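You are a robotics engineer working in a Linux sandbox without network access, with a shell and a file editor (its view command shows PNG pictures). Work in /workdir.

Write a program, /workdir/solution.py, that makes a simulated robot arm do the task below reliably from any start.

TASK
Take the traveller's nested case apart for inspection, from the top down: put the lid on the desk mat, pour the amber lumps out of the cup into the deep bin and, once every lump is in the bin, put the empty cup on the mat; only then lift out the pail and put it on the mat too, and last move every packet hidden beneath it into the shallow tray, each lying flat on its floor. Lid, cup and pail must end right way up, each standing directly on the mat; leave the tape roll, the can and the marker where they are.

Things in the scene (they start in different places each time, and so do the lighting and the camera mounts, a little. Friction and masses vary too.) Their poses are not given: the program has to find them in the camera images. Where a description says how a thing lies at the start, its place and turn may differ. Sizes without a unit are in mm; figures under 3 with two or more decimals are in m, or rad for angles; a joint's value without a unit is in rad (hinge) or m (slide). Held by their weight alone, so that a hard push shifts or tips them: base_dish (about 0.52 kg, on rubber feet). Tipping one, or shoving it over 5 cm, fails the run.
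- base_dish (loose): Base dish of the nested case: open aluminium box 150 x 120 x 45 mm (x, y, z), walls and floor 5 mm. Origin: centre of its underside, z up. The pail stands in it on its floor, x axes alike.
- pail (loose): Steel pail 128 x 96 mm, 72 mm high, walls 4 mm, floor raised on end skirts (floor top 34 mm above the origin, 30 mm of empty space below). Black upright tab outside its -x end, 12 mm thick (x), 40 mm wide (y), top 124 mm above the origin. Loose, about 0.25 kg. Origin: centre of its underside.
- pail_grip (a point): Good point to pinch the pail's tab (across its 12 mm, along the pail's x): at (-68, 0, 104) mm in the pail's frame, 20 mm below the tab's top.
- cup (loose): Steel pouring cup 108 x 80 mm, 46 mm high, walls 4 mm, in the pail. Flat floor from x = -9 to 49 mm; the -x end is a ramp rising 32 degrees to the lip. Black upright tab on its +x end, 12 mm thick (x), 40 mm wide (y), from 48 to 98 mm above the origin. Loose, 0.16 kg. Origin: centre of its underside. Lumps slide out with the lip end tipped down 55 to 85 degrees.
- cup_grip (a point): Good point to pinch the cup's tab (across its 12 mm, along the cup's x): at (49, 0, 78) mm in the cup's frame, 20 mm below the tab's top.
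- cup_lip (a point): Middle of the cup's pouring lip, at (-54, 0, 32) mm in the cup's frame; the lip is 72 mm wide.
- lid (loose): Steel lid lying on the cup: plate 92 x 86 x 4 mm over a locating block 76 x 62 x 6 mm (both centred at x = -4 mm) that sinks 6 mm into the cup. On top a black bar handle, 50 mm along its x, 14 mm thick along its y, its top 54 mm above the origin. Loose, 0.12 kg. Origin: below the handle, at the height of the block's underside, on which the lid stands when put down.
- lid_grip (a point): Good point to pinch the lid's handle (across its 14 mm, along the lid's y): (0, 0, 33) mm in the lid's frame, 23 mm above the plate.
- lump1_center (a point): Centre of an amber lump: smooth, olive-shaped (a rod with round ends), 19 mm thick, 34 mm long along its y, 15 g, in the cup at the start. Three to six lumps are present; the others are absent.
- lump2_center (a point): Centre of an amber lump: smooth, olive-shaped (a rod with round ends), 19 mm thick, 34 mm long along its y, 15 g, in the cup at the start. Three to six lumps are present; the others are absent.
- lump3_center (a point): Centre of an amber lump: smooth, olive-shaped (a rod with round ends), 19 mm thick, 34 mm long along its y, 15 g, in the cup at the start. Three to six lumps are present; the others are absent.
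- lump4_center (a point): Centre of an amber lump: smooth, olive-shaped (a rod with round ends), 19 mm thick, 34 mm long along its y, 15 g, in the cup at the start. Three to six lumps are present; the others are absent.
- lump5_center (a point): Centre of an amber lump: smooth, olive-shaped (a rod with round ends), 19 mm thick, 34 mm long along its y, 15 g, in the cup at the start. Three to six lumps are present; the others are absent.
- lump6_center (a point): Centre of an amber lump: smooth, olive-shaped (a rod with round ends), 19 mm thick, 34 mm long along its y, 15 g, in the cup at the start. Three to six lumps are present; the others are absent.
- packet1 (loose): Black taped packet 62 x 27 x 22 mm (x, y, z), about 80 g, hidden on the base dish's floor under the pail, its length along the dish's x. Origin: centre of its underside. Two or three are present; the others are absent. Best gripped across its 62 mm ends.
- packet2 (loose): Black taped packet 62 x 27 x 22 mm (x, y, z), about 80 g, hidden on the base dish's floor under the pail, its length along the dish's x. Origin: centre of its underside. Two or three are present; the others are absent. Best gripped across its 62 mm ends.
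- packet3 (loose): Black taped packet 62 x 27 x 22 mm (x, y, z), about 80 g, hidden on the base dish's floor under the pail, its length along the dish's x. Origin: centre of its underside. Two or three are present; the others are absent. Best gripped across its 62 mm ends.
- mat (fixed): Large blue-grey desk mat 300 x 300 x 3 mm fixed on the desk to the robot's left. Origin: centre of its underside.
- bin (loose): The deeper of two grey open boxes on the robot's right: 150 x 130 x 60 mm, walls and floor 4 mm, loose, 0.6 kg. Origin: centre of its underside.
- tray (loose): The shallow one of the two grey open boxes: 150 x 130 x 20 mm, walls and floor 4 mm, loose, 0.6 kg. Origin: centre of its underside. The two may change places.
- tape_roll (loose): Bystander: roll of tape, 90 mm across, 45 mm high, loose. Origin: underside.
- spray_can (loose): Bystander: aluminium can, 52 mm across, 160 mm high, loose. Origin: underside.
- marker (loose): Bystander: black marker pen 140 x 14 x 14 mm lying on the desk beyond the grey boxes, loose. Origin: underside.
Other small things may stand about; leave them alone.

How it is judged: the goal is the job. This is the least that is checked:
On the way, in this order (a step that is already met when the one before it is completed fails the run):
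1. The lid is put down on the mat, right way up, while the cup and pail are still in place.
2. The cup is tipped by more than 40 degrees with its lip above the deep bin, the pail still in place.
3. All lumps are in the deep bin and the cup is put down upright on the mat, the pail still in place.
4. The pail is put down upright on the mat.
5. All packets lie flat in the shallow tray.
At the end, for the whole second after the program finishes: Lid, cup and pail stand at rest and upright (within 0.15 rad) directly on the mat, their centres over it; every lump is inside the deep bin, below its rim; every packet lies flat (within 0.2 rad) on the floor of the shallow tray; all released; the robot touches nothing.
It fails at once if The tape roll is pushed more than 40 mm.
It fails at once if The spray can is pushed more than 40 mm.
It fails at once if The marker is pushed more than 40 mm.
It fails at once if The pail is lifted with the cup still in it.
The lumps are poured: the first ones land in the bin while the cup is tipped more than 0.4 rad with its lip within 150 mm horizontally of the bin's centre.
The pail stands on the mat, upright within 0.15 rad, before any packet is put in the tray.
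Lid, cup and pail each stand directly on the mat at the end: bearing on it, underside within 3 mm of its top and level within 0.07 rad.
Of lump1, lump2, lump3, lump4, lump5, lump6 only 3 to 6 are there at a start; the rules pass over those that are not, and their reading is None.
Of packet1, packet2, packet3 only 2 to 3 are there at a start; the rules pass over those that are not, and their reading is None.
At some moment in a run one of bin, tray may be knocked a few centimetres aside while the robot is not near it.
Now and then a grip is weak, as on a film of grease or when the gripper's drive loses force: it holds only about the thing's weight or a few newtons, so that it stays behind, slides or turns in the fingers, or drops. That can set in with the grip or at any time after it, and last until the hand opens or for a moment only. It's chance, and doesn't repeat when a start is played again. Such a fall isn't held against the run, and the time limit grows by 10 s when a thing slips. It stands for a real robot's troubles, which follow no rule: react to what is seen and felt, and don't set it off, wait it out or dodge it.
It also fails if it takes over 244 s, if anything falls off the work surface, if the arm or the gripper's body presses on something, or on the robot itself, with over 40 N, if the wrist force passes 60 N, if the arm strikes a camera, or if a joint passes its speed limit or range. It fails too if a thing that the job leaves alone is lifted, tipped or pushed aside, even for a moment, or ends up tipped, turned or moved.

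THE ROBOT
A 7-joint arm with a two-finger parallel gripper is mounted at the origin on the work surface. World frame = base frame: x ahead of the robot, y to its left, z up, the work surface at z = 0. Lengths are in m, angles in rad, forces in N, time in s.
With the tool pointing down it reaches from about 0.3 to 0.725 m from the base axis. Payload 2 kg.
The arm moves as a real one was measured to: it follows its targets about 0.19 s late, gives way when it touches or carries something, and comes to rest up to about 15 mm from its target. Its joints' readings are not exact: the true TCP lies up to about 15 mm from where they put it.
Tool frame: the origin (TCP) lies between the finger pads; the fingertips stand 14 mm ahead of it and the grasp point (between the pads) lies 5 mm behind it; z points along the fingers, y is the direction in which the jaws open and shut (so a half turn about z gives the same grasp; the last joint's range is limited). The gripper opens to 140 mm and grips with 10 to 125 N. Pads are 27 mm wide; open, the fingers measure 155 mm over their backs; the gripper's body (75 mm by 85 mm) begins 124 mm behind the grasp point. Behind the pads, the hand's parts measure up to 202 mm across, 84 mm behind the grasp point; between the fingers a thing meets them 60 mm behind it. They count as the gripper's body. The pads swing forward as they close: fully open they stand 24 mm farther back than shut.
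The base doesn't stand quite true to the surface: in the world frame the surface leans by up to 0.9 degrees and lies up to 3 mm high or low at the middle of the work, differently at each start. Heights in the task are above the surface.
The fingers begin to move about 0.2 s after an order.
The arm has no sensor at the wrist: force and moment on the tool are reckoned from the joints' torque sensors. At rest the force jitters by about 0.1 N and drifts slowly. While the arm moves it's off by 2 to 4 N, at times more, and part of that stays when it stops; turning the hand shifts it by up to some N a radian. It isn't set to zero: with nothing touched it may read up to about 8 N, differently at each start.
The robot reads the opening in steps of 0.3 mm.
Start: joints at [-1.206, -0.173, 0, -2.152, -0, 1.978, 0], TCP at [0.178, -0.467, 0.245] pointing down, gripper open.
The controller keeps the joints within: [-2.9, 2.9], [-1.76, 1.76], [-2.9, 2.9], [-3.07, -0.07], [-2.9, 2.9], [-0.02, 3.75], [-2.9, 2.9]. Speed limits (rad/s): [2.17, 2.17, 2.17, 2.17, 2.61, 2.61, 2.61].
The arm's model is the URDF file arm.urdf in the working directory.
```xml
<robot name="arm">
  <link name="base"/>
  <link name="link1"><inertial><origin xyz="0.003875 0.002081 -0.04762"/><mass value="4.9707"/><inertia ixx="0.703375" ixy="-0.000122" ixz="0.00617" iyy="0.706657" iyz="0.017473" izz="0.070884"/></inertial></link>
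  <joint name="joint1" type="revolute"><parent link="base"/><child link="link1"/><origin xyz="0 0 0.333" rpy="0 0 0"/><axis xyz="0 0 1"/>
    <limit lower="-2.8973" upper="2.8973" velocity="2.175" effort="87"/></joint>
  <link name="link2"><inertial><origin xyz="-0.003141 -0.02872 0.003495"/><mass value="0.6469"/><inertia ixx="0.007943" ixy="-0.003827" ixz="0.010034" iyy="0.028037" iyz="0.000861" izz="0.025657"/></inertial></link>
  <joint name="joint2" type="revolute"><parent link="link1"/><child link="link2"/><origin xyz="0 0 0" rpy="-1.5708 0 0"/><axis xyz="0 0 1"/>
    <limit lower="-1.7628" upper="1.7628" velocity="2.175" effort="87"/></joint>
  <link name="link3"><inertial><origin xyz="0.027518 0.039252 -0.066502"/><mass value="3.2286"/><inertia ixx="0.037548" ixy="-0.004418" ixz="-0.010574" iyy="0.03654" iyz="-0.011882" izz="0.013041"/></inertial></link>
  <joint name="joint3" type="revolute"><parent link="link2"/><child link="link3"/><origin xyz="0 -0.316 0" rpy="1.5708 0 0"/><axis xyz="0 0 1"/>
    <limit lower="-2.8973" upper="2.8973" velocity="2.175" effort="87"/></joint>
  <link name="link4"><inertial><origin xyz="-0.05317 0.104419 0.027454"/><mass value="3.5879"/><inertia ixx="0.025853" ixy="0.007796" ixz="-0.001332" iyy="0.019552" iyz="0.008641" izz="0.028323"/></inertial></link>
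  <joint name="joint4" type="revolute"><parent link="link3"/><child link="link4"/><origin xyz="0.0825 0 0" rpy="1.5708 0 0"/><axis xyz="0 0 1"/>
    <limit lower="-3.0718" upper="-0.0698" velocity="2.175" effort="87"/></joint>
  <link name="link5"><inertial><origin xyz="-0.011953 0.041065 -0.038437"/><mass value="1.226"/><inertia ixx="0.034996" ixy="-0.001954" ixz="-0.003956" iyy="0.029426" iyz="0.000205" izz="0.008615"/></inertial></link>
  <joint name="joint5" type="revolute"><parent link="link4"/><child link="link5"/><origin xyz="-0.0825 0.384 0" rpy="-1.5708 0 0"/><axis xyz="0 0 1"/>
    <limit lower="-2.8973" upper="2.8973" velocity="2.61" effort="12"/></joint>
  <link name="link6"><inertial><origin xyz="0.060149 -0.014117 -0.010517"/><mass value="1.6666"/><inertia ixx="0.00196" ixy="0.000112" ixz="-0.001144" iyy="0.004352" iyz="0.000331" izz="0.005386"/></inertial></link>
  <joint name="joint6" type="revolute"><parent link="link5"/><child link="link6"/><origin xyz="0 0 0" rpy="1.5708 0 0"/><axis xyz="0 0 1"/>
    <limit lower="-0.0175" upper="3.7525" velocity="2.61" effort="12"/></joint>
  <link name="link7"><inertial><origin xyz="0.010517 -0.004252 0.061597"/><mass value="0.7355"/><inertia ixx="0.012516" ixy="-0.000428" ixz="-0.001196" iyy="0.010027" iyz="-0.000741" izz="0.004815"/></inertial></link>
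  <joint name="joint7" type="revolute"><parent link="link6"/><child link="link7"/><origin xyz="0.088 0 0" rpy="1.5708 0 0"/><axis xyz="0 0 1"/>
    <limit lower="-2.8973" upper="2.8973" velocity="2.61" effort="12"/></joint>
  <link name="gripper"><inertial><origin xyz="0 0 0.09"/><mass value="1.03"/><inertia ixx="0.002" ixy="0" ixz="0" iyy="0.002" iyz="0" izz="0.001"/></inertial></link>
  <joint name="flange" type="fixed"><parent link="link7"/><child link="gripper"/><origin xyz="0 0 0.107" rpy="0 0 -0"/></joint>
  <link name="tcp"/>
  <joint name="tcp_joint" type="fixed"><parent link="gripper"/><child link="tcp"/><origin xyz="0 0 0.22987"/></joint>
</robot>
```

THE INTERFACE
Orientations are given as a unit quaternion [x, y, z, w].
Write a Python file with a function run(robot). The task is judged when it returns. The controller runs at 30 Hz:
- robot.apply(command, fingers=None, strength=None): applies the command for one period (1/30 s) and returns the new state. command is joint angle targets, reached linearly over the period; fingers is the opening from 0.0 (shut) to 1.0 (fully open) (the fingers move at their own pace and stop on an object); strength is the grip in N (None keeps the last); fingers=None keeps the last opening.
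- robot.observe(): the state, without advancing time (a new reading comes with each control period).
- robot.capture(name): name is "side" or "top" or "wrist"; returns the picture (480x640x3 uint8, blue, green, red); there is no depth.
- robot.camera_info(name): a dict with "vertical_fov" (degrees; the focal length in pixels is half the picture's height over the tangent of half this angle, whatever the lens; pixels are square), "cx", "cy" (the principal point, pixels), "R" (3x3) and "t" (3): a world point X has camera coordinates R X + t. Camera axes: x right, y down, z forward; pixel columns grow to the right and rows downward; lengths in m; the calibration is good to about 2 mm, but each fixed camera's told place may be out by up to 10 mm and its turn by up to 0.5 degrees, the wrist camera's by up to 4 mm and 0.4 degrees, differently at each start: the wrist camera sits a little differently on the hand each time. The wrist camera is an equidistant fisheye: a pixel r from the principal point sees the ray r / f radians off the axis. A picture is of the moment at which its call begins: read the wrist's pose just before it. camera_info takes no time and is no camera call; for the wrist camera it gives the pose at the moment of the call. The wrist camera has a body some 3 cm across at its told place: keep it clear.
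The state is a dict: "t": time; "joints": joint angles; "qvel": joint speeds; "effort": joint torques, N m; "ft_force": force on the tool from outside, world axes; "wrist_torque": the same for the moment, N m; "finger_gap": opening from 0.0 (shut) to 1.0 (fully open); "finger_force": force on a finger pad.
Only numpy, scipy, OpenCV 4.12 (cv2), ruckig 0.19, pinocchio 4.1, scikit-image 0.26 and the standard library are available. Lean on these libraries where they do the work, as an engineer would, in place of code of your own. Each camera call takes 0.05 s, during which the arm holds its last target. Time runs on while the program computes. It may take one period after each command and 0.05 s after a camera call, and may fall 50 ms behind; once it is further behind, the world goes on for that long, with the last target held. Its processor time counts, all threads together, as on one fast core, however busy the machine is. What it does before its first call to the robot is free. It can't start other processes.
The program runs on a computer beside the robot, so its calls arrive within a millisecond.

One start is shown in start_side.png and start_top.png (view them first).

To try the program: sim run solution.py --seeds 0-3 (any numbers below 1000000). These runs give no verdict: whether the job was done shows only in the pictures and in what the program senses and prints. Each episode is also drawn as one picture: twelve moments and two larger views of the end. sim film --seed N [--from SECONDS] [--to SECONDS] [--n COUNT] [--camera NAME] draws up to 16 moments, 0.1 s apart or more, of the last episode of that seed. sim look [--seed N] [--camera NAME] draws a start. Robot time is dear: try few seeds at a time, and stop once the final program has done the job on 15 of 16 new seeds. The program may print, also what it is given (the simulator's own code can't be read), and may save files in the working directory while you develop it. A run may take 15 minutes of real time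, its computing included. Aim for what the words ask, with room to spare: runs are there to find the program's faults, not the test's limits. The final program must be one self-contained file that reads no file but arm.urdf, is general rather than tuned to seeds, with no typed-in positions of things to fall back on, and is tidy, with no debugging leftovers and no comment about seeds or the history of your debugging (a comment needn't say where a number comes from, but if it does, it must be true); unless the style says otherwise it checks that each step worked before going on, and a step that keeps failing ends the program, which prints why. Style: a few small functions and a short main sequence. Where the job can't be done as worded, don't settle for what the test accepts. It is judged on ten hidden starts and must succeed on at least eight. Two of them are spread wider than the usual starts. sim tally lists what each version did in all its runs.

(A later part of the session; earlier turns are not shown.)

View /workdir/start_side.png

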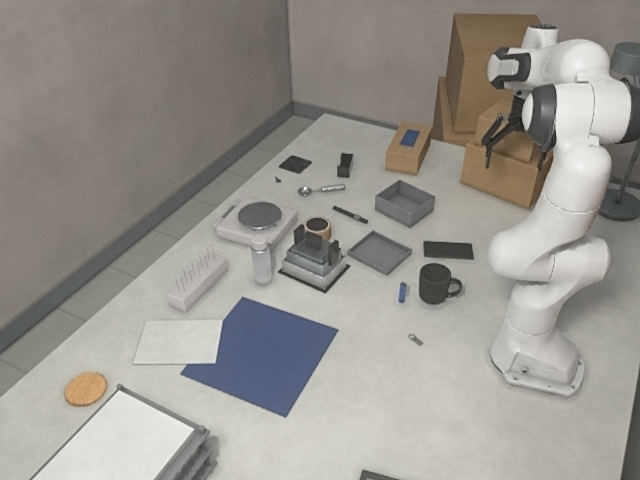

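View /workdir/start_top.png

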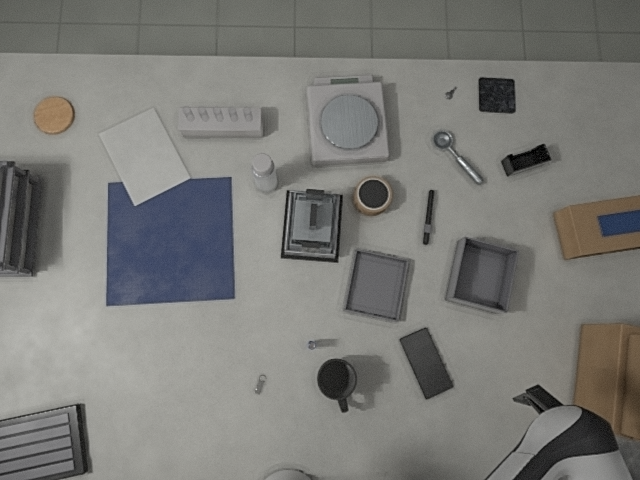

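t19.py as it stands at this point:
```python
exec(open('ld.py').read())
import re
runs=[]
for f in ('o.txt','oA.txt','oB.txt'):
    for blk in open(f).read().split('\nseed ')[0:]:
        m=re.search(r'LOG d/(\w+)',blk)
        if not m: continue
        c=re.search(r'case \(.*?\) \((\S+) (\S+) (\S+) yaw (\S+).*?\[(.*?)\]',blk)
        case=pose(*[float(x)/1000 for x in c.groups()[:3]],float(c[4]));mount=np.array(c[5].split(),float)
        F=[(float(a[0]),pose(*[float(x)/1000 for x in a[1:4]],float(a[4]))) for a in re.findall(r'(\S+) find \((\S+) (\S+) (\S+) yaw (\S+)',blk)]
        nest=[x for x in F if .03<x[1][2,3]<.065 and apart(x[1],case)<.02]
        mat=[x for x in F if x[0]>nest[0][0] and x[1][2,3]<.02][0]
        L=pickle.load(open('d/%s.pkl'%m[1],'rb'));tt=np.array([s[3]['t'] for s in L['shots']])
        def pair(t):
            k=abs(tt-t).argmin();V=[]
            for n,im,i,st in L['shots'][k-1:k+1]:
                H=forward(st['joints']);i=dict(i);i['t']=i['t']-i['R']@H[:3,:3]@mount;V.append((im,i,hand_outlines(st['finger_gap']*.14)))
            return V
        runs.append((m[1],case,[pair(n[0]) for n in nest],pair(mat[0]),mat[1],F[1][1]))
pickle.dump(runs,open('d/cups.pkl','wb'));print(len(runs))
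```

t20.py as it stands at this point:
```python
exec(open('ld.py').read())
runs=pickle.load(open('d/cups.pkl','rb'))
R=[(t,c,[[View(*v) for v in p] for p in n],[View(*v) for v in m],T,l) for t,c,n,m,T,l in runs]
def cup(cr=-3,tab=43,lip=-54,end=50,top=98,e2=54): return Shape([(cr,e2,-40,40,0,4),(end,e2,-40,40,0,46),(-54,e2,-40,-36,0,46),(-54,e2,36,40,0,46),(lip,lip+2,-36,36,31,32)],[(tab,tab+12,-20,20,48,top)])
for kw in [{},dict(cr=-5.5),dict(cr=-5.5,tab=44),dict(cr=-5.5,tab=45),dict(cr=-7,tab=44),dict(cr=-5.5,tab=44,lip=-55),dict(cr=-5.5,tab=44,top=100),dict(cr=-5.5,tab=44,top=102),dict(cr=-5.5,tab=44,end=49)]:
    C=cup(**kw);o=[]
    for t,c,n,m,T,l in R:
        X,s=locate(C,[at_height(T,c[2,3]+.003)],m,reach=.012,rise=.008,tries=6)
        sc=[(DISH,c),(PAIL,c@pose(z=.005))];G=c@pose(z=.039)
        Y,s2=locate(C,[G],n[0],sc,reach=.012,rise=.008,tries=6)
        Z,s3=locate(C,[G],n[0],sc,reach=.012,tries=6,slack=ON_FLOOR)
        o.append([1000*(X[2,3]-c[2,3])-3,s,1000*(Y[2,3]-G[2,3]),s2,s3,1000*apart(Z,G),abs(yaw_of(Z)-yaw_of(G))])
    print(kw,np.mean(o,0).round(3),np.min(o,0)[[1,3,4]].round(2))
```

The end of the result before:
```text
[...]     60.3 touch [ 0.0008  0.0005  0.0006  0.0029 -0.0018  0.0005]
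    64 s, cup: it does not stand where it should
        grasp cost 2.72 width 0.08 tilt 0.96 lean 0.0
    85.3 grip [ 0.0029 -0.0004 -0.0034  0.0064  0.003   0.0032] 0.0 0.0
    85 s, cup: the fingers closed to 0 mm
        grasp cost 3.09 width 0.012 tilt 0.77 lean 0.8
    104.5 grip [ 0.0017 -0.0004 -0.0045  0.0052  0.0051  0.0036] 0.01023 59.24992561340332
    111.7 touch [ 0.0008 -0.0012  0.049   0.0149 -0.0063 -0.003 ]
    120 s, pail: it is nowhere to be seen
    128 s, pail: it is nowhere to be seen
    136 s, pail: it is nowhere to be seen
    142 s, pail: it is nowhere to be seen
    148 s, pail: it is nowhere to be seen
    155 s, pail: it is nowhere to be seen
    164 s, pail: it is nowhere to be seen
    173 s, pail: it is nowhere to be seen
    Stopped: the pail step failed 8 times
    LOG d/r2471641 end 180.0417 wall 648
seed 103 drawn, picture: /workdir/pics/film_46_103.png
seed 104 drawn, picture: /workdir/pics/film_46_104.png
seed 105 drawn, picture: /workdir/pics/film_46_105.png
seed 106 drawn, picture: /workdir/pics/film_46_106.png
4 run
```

```bash
cd /workdir && awk '/^seed 104: /,/^seed 105: /' o.txt | grep "find\|pinned\|parking" | head -8; awk '/^seed 106: /,0' o.txt | grep "find\|pinned\|parking" | head -14; python3 -c "
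import cv2
for t in ('2464247','2471641'):
    cv2.imwrite('m%s.png'%t,cv2.imread('d/r%s.jpg'%t)[:840])"
```

View /workdir/m2464247.png

View /workdir/m2471641.png

View /workdir/pics/film_46_106.png

```text
        parking (270.5 374.8 -2.0 yaw 0.000 tilt 0.000) False
    10.3 find (537.8 -85.3 77.8 yaw -0.409 tilt 0.002) 0.7778630031294664 6
        pinned (537.9 -85.2 77.0 yaw -0.410 tilt 0.000) 0.7701931764712739
    23.1 find (422.2 179.2 3.2 yaw -0.070 tilt 0.003) 0.740794623413909 6
        pinned (422.3 179.3 1.1 yaw -0.070 tilt 0.000) 0.7053649278825626
    26.9 find (540.4 -88.9 2.4 yaw -0.416 tilt 0.070) 0.43940642378054245 30
    45.1 find (535.0 -86.8 -1.5 yaw -0.409 tilt 0.070) 0.4582910586416231 6
    55.7 find (537.2 -98.0 5.3 yaw -0.388 tilt 0.068) 0.40658342317102175 30
        parking (416.2 115.6 -0.4 yaw 0.000 tilt 0.000) False
    11.2 find (631.4 32.2 79.5 yaw 0.171 tilt 0.002) 0.7229189028476875 6
        pinned (631.4 32.4 78.7 yaw 0.169 tilt 0.000) 0.7428411617331673
    27.4 find (376.6 339.4 4.4 yaw -0.136 tilt 0.007) 0.5404194179226941 6
        pinned (376.5 339.3 2.6 yaw -0.136 tilt 0.000) 0.6819746608580155
    31.5 find (633.6 38.3 40.3 yaw 0.177 tilt 0.003) 0.5123769298940541 6
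        pinned (634.6 34.3 38.9 yaw 0.169 tilt 0.000) 0.5409963948918532
    63.9 find (550.6 324.0 23.5 yaw -1.718 tilt 1.462) 0.37994351353847255 30
    74.3 find (598.0 129.8 107.2 yaw -2.993 tilt 1.564) 0.5652568245136461 30
    91.2 find (600.8 118.1 105.0 yaw -2.965 tilt 1.573) 0.3991916207751561 30
    116.8 find (504.2 302.9 8.2 yaw -0.068 tilt 0.004) 0.47448743261640797 6
        pinned (504.2 301.4 2.7 yaw -0.026 tilt 0.000) 0.5514209094493042
    120.3 find (676.0 -4.7 88.2 yaw 3.081 tilt 1.606) 0.3047510660407034 30
    127.9 find (621.3 52.5 6.0 yaw 1.740 tilt 0.003) 0.26311834041369764 30
```

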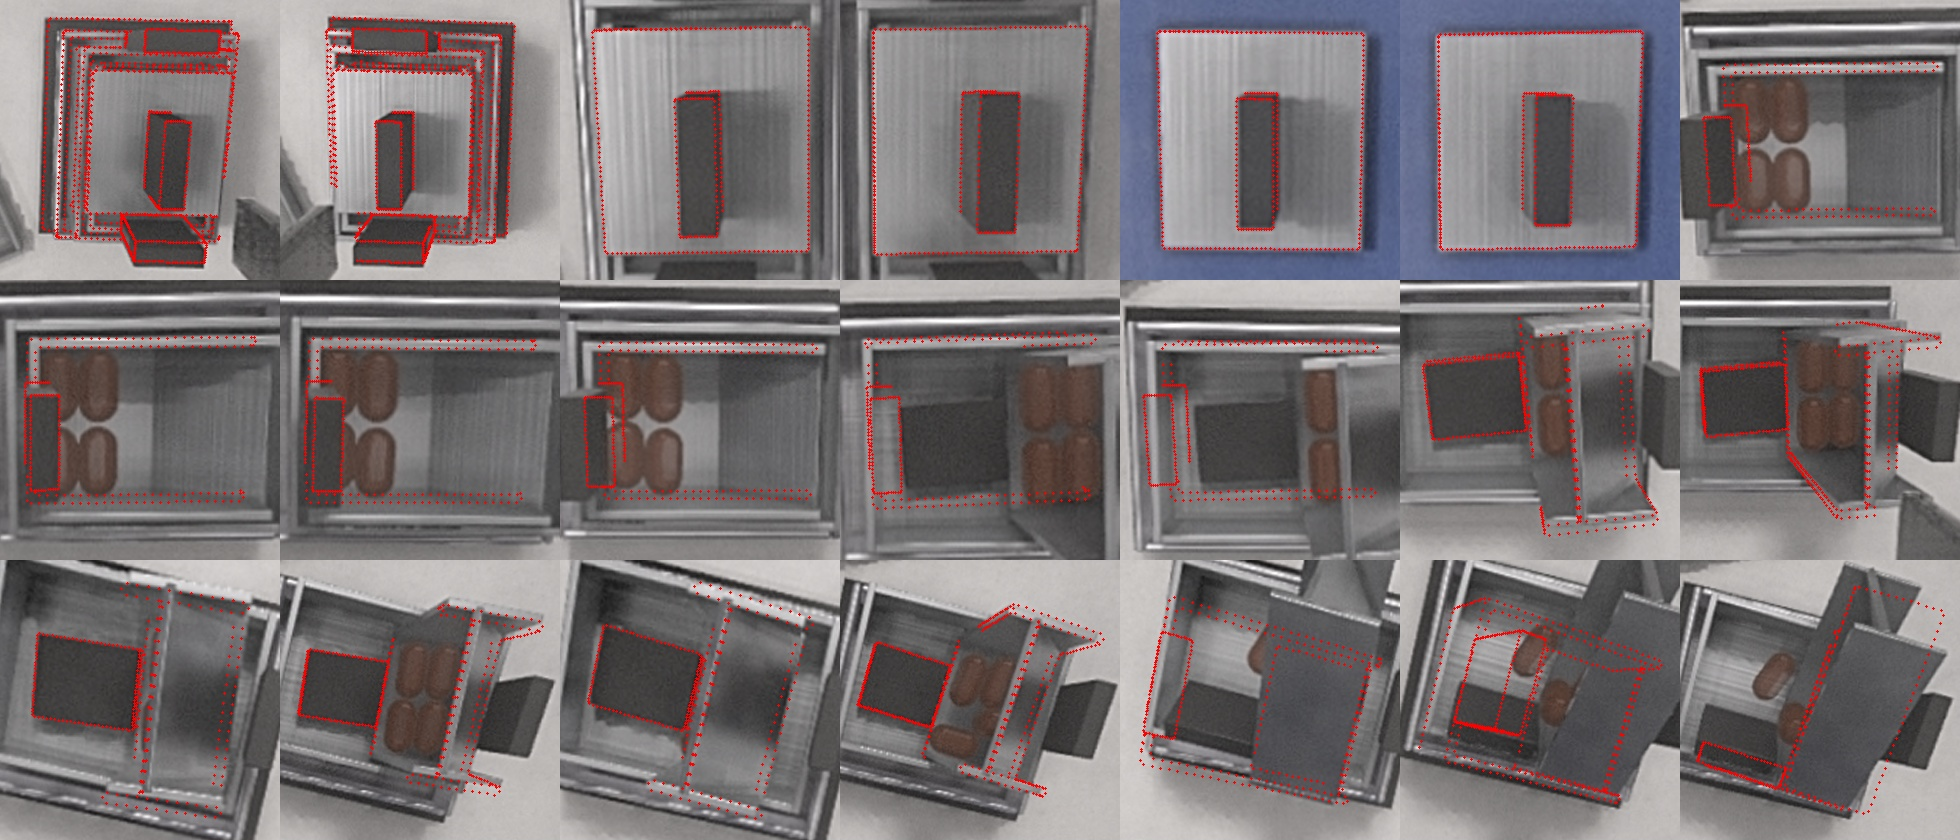

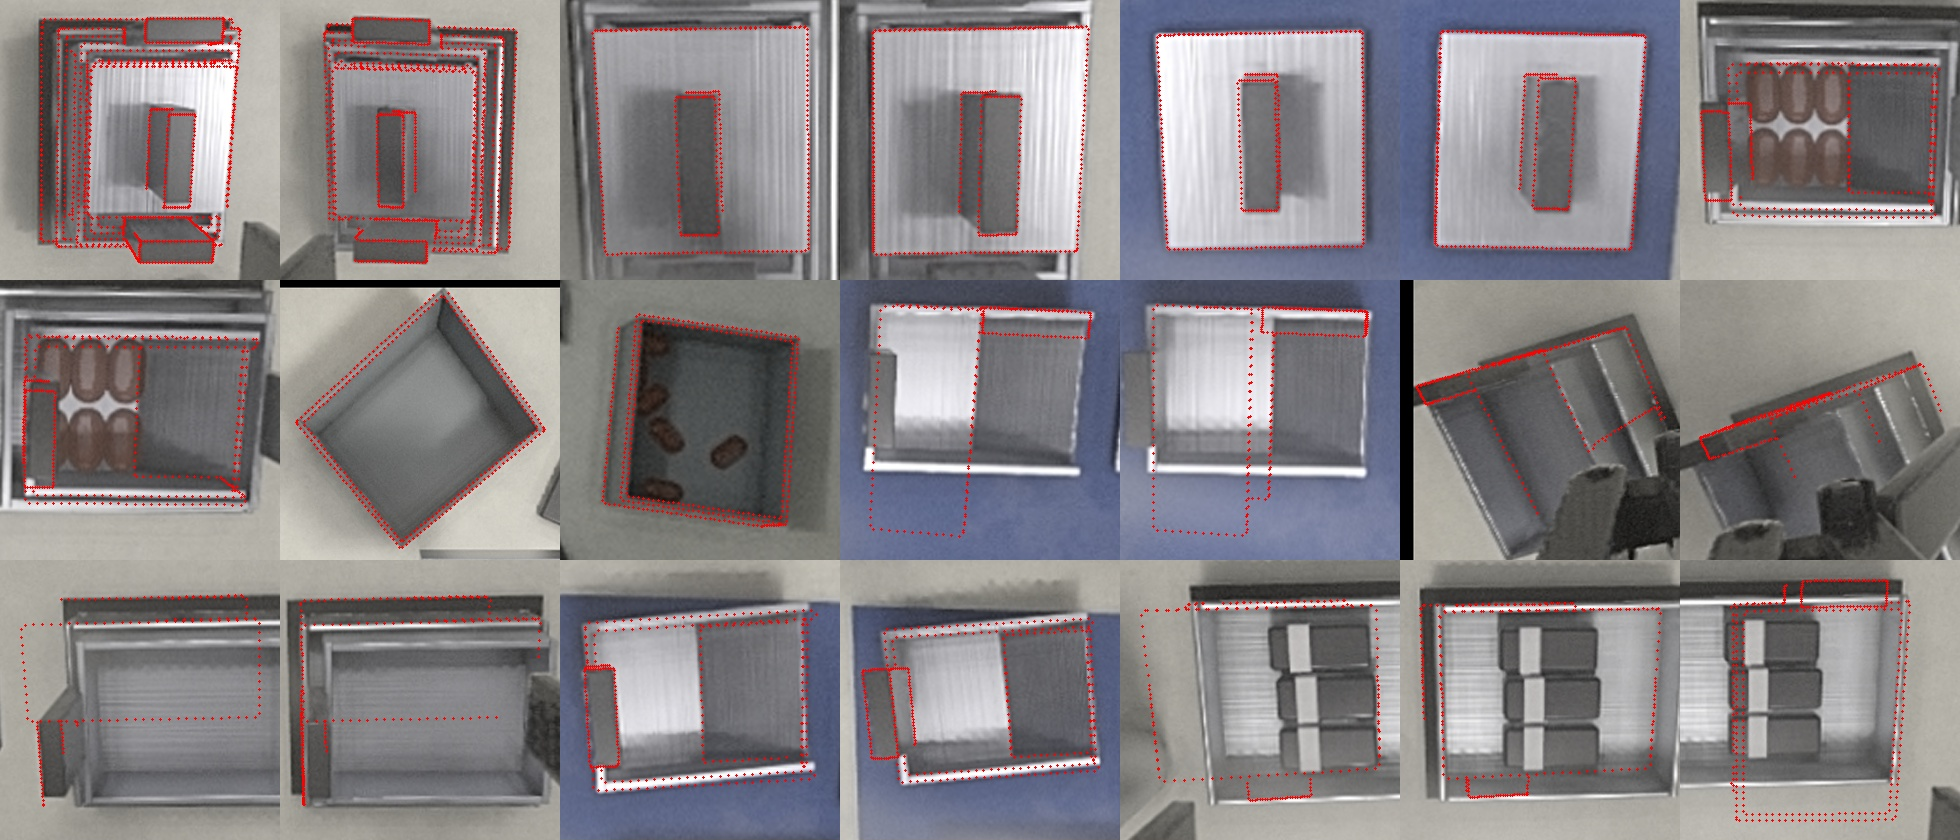

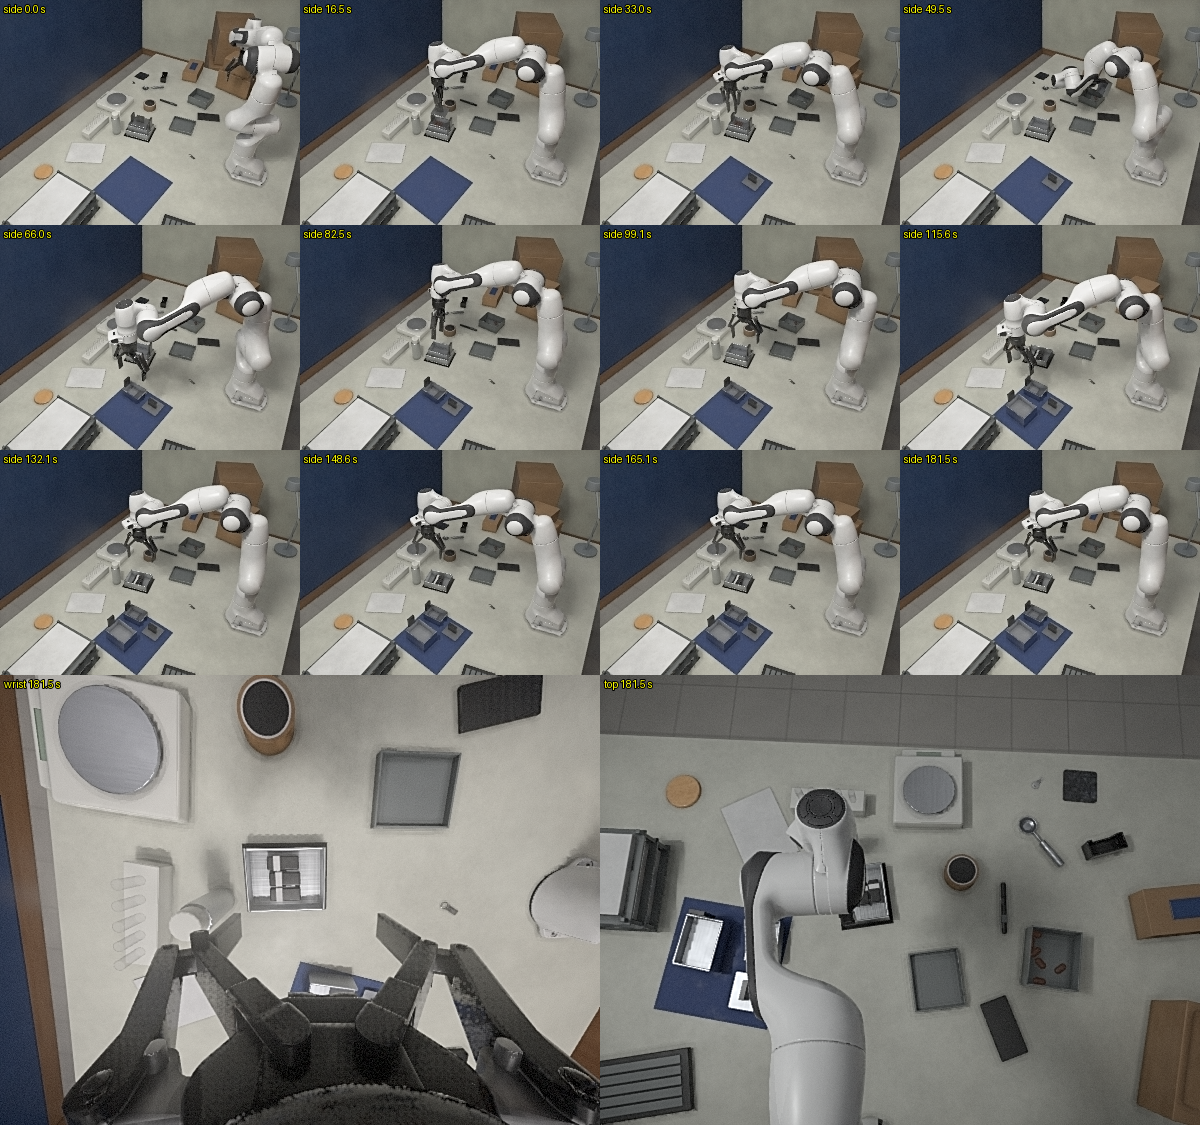

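```bash
cd /workdir && cp o.txt o2.txt && cat > t24.py <<'E'
exec(open('ld.py').read())
import re
cases=[]
for f in ('o2.txt','oA.txt','oB.txt'):
    for blk in open(f).read().split('\nseed '):
        m=re.search(r'LOG d/(\w+)',blk)
        if not m: continue
        c=re.search(r'case \(.*?\) \((\S+) (\S+) (\S+) yaw (\S+).*?\[(.*?)\]',blk)
        case=pose(*[float(x)/1000 for x in c.groups()[:3]],float(c[4]));mount=np.array(c[5].split(),float)
        F=[(float(a[0]),pose(*[float(x)/1000 for x in a[1:4]],float(a[4])),float(a[5])) for a in re.findall(r'(\S+) find \((\S+) (\S+) (\S+) yaw (\S+) tilt ([\d.]+)',blk)]
        L=pickle.load(open('d/%s.pkl'%m[1],'rb'));tt=np.array([s[3]['t'] for s in L['shots']])
        def pair(t):
            k=abs(tt-t).argmin();V=[]
            for n,im,i,st in L['shots'][k-1:k+1]:
                H=forward(st['joints']);i=dict(i);i['t']=i['t']-i['R']@H[:3,:3]@mount;V.append((im,i,hand_outlines(st['finger_gap']*.14)))
            return V
        z=case[2,3];tag=m[1]
        add=lambda n,t,T,sc:cases.append((tag,n,pair(t),T,sc,case))
        add('LID',F[0][0],case@pose(z=.079),'DISH PAIL CUP');add('LID',F[1][0],at_height(F[1][1],z+.003),'')
        add('CUP',F[2][0],case@pose(z=.039),'DISH PAIL')
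        if tag=='r2464247': add('CUP',F[3][0],case@pose(z=.039),'DISH PAIL');continue
        if tag=='r2471641': add('CUP',F[3][0],pose(.5,.30,z+.003,-.1),'');continue
        for t,T,tl in F[3:]:
            if apart(T,case)<.02: add('PAIL',t,case@pose(z=.005),'DISH');pail=1
            else: add('PAIL' if cases[-1][1]=='PAIL' else 'CUP',t,at_height(T,z+.003),'')
for t,c,n,m,T,l in pickle.load(open('d/cups.pkl','rb'))[:6]:
    for p in n[:1]: cases.append((t,'CUP',p,c@pose(z=.039),'DISH PAIL',c))
    cases.append((t,'CUP',m,at_height(T,c[2,3]+.003),'',c))
pickle.dump(cases,open('d/bench.pkl','wb'));print(len(cases))
E
python3 t24.py; cat > t25.py <<'E'
exec(open('ld.py').read())
G=globals()
for tag,n,p,T,sc,case in sorted(pickle.load(open('d/bench.pkl','rb')),key=lambda c:(c[1],c[4])):
    s=G[n];V=[View(*v) for v in p];S=[(G[k],case@pose(z=NESTING[G[k]])) for k in sc.split()]
    if tag=='r2471641' and n=='CUP' and not sc: T=locate(s,[T],V,reach=.03,turn=.2,slack=ON_FLOOR)[0]
    A,a=locate(s,[T],V,S,reach=.012,rise=.008,tries=6)
    B,b=locate(s,[T],V,S,reach=.012,tries=6,slack=ON_FLOOR)
    neg=max(locate(s,[T@d],V,S,reach=.012,tries=6,slack=ON_FLOOR)[1] for d in (pose(.035),pose(y=.035),pose(yaw=np.pi),pose(yaw=.5)))
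    pts=transform(B,grid(*np.linspace(s.lo[-1]+.004,s.hi[-1]-.004,4).T));hsv=np.median(V[0].lookup(V[0].colours,pts),0)
    print(tag,n,bool(sc),'free %.2f cred %.2f dz %3.0f| pinned %.2f cred %.2f d %.1f yaw %.3f| neg %.2f'%(a,credence(s,A,V,S),1000*(A-T)[2,3],b,credence(s,B,V,S),1000*apart(B,T),wrap(yaw_of(B)-yaw_of(T)),neg),hsv.round(2),'shown %.2f'%(np.mean([len(v.outline(s,B,S)[0]) for v in V])/len(s.points)))
E
python3 t25.py
```

```text
57
r2448339 CUP False free 0.67 cred 1.00 dz   5| pinned 0.61 cred 1.00 d 0.3 yaw -0.001| neg 0.38 [231.67   0.04   0.46] shown 0.52
r2444380 CUP False free 0.63 cred 1.00 dz   8| pinned 0.54 cred 1.00 d 0.6 yaw 0.004| neg 0.42 [115.56   0.01   0.41] shown 0.47
r2471641 CUP False free 0.52 cred 0.62 dz   5| pinned 0.48 cred 0.61 d 0.0 yaw 0.001| neg 0.33 [238.16   0.06   0.67] shown 0.49
r2328192 CUP False free 0.53 cred 1.00 dz   7| pinned 0.48 cred 1.00 d 4.9 yaw 0.033| neg 0.34 [302.74   0.02   0.38] shown 0.52
r2328192 CUP False free 0.50 cred 1.00 dz   5| pinned 0.47 cred 1.00 d 1.4 yaw -0.006| neg 0.30 [271.8    0.03   0.38] shown 0.48
r2333055 CUP False free 0.67 cred 1.00 dz   3| pinned 0.65 cred 1.00 d 0.7 yaw 0.002| neg 0.25 [165.18   0.01   0.58] shown 0.50
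r2333055 CUP False free 0.67 cred 1.00 dz   1| pinned 0.65 cred 1.00 d 0.5 yaw 0.000| neg 0.24 [140.98   0.     0.58] shown 0.49
r2333055 CUP False free 0.65 cred 1.00 dz   6| pinned 0.56 cred 1.00 d 0.7 yaw -0.001| neg 0.34 [215.61   0.02   0.54] shown 0.50
r2248104 CUP False free 0.58 cred 1.00 dz   5| pinned 0.52 cred 1.00 d 0.6 yaw 0.001| neg 0.37 [222.35   0.04   0.46] shown 0.47
r2256885 CUP False free 0.70 cred 1.00 dz   4| pinned 0.65 cred 1.00 d 0.5 yaw -0.000| neg 0.33 [243.01   0.02   0.45] shown 0.49
r2151410 CUP False free 0.71 cred 1.00 dz   5| pinned 0.62 cred 1.00 d 1.0 yaw 0.002| neg 0.37 [251.15   0.03   0.38] shown 0.50
r2149799 CUP False free 0.64 cred 1.00 dz   5| pinned 0.56 cred 1.00 d 0.5 yaw -0.001| neg 0.38 [233.16   0.06   0.53] shown 0.52
r2156566 CUP False free 0.63 cred 1.00 dz  -0| pinned 0.63 cred 1.00 d 0.3 yaw -0.002| neg 0.37 [229.33   0.05   0.47] shown 0.47
r2150713 CUP False free 0.64 cred 1.00 dz   5| pinned 0.57 cred 1.00 d 1.5 yaw 0.001| neg 0.36 [247.7    0.02   0.34] shown 0.50
r2205353 CUP False free 0.53 cred 1.00 dz   5| pinned 0.48 cred 1.00 d 4.7 yaw 0.035| neg 0.33 [304.92   0.01   0.38] shown 0.52
r2211348 CUP False free 0.61 cred 1.00 dz   6| pinned 0.53 cred 1.00 d 0.7 yaw -0.002| neg 0.35 [208.91   0.02   0.55] shown 0.52
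r2448339 CUP True free 0.69 cred 1.00 dz   5| pinned 0.62 cred 1.00 d 1.6 yaw 0.001| neg 0.42 [272.58   0.02   0.59] shown 0.52
r2464247 CUP True free 0.67 cred 1.00 dz   6| pinned 0.52 cred 1.00 d 1.7 yaw 0.000| neg 0.44 [37.99  0.01  0.34] shown 0.52
r2464247 CUP True free 0.65 cred 1.00 dz   6| pinned 0.53 cred 1.00 d 5.9 yaw 0.002| neg 0.38 [148.57   0.01   0.38] shown 0.54
r2444380 CUP True free 0.63 cred 1.00 dz   5| pinned 0.53 cred 1.00 d 1.9 yaw 0.005| neg 0.46 [60.    0.01  0.41] shown 0.50
r2471641 CUP True free 0.62 cred 1.00 dz   4| pinned 0.55 cred 1.00 d 2.3 yaw -0.001| neg 0.44 [243.38   0.04   0.57] shown 0.52
r2328192 CUP True free 0.61 cred 1.00 dz   7| pinned 0.56 cred 1.00 d 2.1 yaw -0.005| neg 0.39 [285.     0.02   0.49] shown 0.52
r2333055 CUP True free 0.74 cred 1.00 dz   6| pinned 0.56 cred 1.00 d 1.4 yaw -0.002| neg 0.40 [135.11   0.02   0.51] shown 0.49
r2248104 CUP True free 0.50 cred 1.00 dz   6| pinned 0.49 cred 1.00 d 2.7 yaw -0.001| neg 0.37 [271.31   0.02   0.51] shown 0.52
r2256885 CUP True free 0.63 cred 1.00 dz   3| pinned 0.58 cred 1.00 d 3.0 yaw -0.017| neg 0.46 [245.03   0.01   0.51] shown 0.49
r2151410 CUP True free 0.66 cred 1.00 dz   8| pinned 0.55 cred 1.00 d 2.4 yaw -0.000| neg 0.42 [239.4    0.05   0.55] shown 0.52
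r2149799 CUP True free 0.61 cred 1.00 dz   9| pinned 0.45 cred 1.00 d 1.2 yaw -0.002| neg 0.39 [269.28   0.02   0.51] shown 0.49
r2156566 CUP True free 0.68 cred 1.00 dz   6| pinned 0.61 cred 1.00 d 0.8 yaw -0.003| neg 0.43 [233.64   0.02   0.35] shown 0.54
r2150713 CUP True free 0.70 cred 1.00 dz   8| pinned 0.51 cred 1.00 d 5.7 yaw -0.005| neg 0.39 [241.63   0.04   0.64] shown 0.54
r2205353 CUP True free 0.65 cred 1.00 dz   5| pinned 0.56 cred 1.00 d 0.7 yaw -0.009| neg 0.38 [261.57   0.02   0.49] shown 0.52
r2211348 CUP True free 0.71 cred 1.00 dz   6| pinned 0.54 cred 1.00 d 1.3 yaw -0.002| neg 0.38 [134.14   0.02   0.52] shown 0.52
r2448339 LID False free 0.71 cred 1.00 dz  -1| pinned 0.71 cred 1.00 d 0.1 yaw 0.000| neg 0.56 [241.46   0.04   0.48] shown 0.40
r2464247 LID False free 0.74 cred 1.00 dz   2| pinned 0.70 cred 1.00 d 0.2 yaw -0.000| neg 0.53 [235.82   0.05   0.42] shown 0.40
r2444380 LID False free 0.73 cred 1.00 dz  -0| pinned 0.73 cred 1.00 d 0.0 yaw -0.002| neg 0.60 [59.99  0.01  0.46] shown 0.40
r2471641 LID False free 0.72 cred 0.75 dz   2| pinned 0.68 cred 0.72 d 0.2 yaw -0.000| neg 0.55 [238.23   0.07   0.68] shown 0.40
r2328192 LID False free 0.69 cred 1.00 dz  -0| pinned 0.67 cred 1.00 d 0.1 yaw 0.000| neg 0.51 [294.43   0.01   0.43] shown 0.40
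r2333055 LID False free 0.75 cred 1.00 dz   2| pinned 0.74 cred 1.00 d 0.0 yaw -0.000| neg 0.59 [221.07   0.02   0.43] shown 0.40
r2248104 LID False free 0.66 cred 1.00 dz  -4| pinned 0.59 cred 1.00 d 0.3 yaw 0.001| neg 0.50 [240.88   0.03   0.5 ] shown 0.40
r2256885 LID False free 0.72 cred 1.00 dz  -5| pinned 0.64 cred 1.00 d 0.3 yaw -0.000| neg 0.51 [224.44   0.02   0.52] shown 0.42
r2448339 LID True free 0.68 cred 1.00 dz   1| pinned 0.65 cred 1.00 d 3.3 yaw 0.004| neg 0.55 [262.83   0.01   0.55] shown 0.40
r2464247 LID True free 0.78 cred 1.00 dz   1| pinned 0.77 cred 1.00 d 2.7 yaw -0.003| neg 0.60 [212.62   0.01   0.47] shown 0.37
r2444380 LID True free 0.72 cred 1.00 dz  -1| pinned 0.71 cred 1.00 d 0.9 yaw -0.000| neg 0.57 [59.98  0.    0.47] shown 0.35
r2471641 LID True free 0.74 cred 0.97 dz   1| pinned 0.74 cred 0.98 d 5.0 yaw -0.001| neg 0.57 [240.     0.05   0.55] shown 0.40
r2328192 LID True free 0.68 cred 1.00 dz   1| pinned 0.66 cred 1.00 d 2.3 yaw 0.014| neg 0.52 [328.18   0.02   0.44] shown 0.37
r2333055 LID True free 0.77 cred 1.00 dz   1| pinned 0.76 cred 1.00 d 1.1 yaw -0.002| neg 0.58 [5.39 0.01 0.48] shown 0.37
r2248104 LID True free 0.64 cred 1.00 dz  -3| pinned 0.62 cred 1.00 d 3.6 yaw 0.003| neg 0.53 [228.14   0.01   0.57] shown 0.40
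r2256885 LID True free 0.72 cred 1.00 dz  -5| pinned 0.67 cred 1.00 d 4.2 yaw -0.005| neg 0.53 [244.59   0.01   0.48] shown 0.37
r2448339 PAIL False free 0.61 cred 1.00 dz   2| pinned 0.59 cred 1.00 d 0.3 yaw -0.001| neg 0.36 [240.     0.04   0.52] shown 0.42
r2444380 PAIL False free 0.58 cred 1.00 dz  -1| pinned 0.57 cred 1.00 d 0.3 yaw -0.000| neg 0.33 [174.75   0.02   0.35] shown 0.42
r2333055 PAIL False free 0.60 cred 1.00 dz   6| pinned 0.57 cred 1.00 d 2.4 yaw -0.004| neg 0.30 [183.28   0.03   0.57] shown 0.42
r2248104 PAIL False free 0.61 cred 1.00 dz   2| pinned 0.59 cred 1.00 d 0.3 yaw -0.000| neg 0.36 [234.08   0.03   0.61] shown 0.42
r2256885 PAIL False free 0.64 cred 1.00 dz   3| pinned 0.61 cred 1.00 d 1.0 yaw 0.002| neg 0.40 [221.1    0.02   0.51] shown 0.41
r2448339 PAIL True free 0.65 cred 1.00 dz   5| pinned 0.58 cred 1.00 d 3.5 yaw -0.010| neg 0.45 [200.79   0.01   0.5 ] shown 0.42
r2444380 PAIL True free 0.65 cred 1.00 dz   4| pinned 0.57 cred 1.00 d 3.7 yaw 0.047| neg 0.43 [197.47   0.01   0.44] shown 0.44
r2333055 PAIL True free 0.72 cred 1.00 dz   5| pinned 0.63 cred 1.00 d 1.6 yaw -0.011| neg 0.37 [155.18   0.02   0.54] shown 0.41
r2248104 PAIL True free 0.67 cred 1.00 dz   4| pinned 0.63 cred 1.00 d 2.8 yaw -0.004| neg 0.49 [240.65   0.02   0.5 ] shown 0.42
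r2256885 PAIL True free 0.67 cred 1.00 dz   3| pinned 0.63 cred 1.00 d 1.9 yaw 0.063| neg 0.41 [234.19   0.01   0.52] shown 0.41
```

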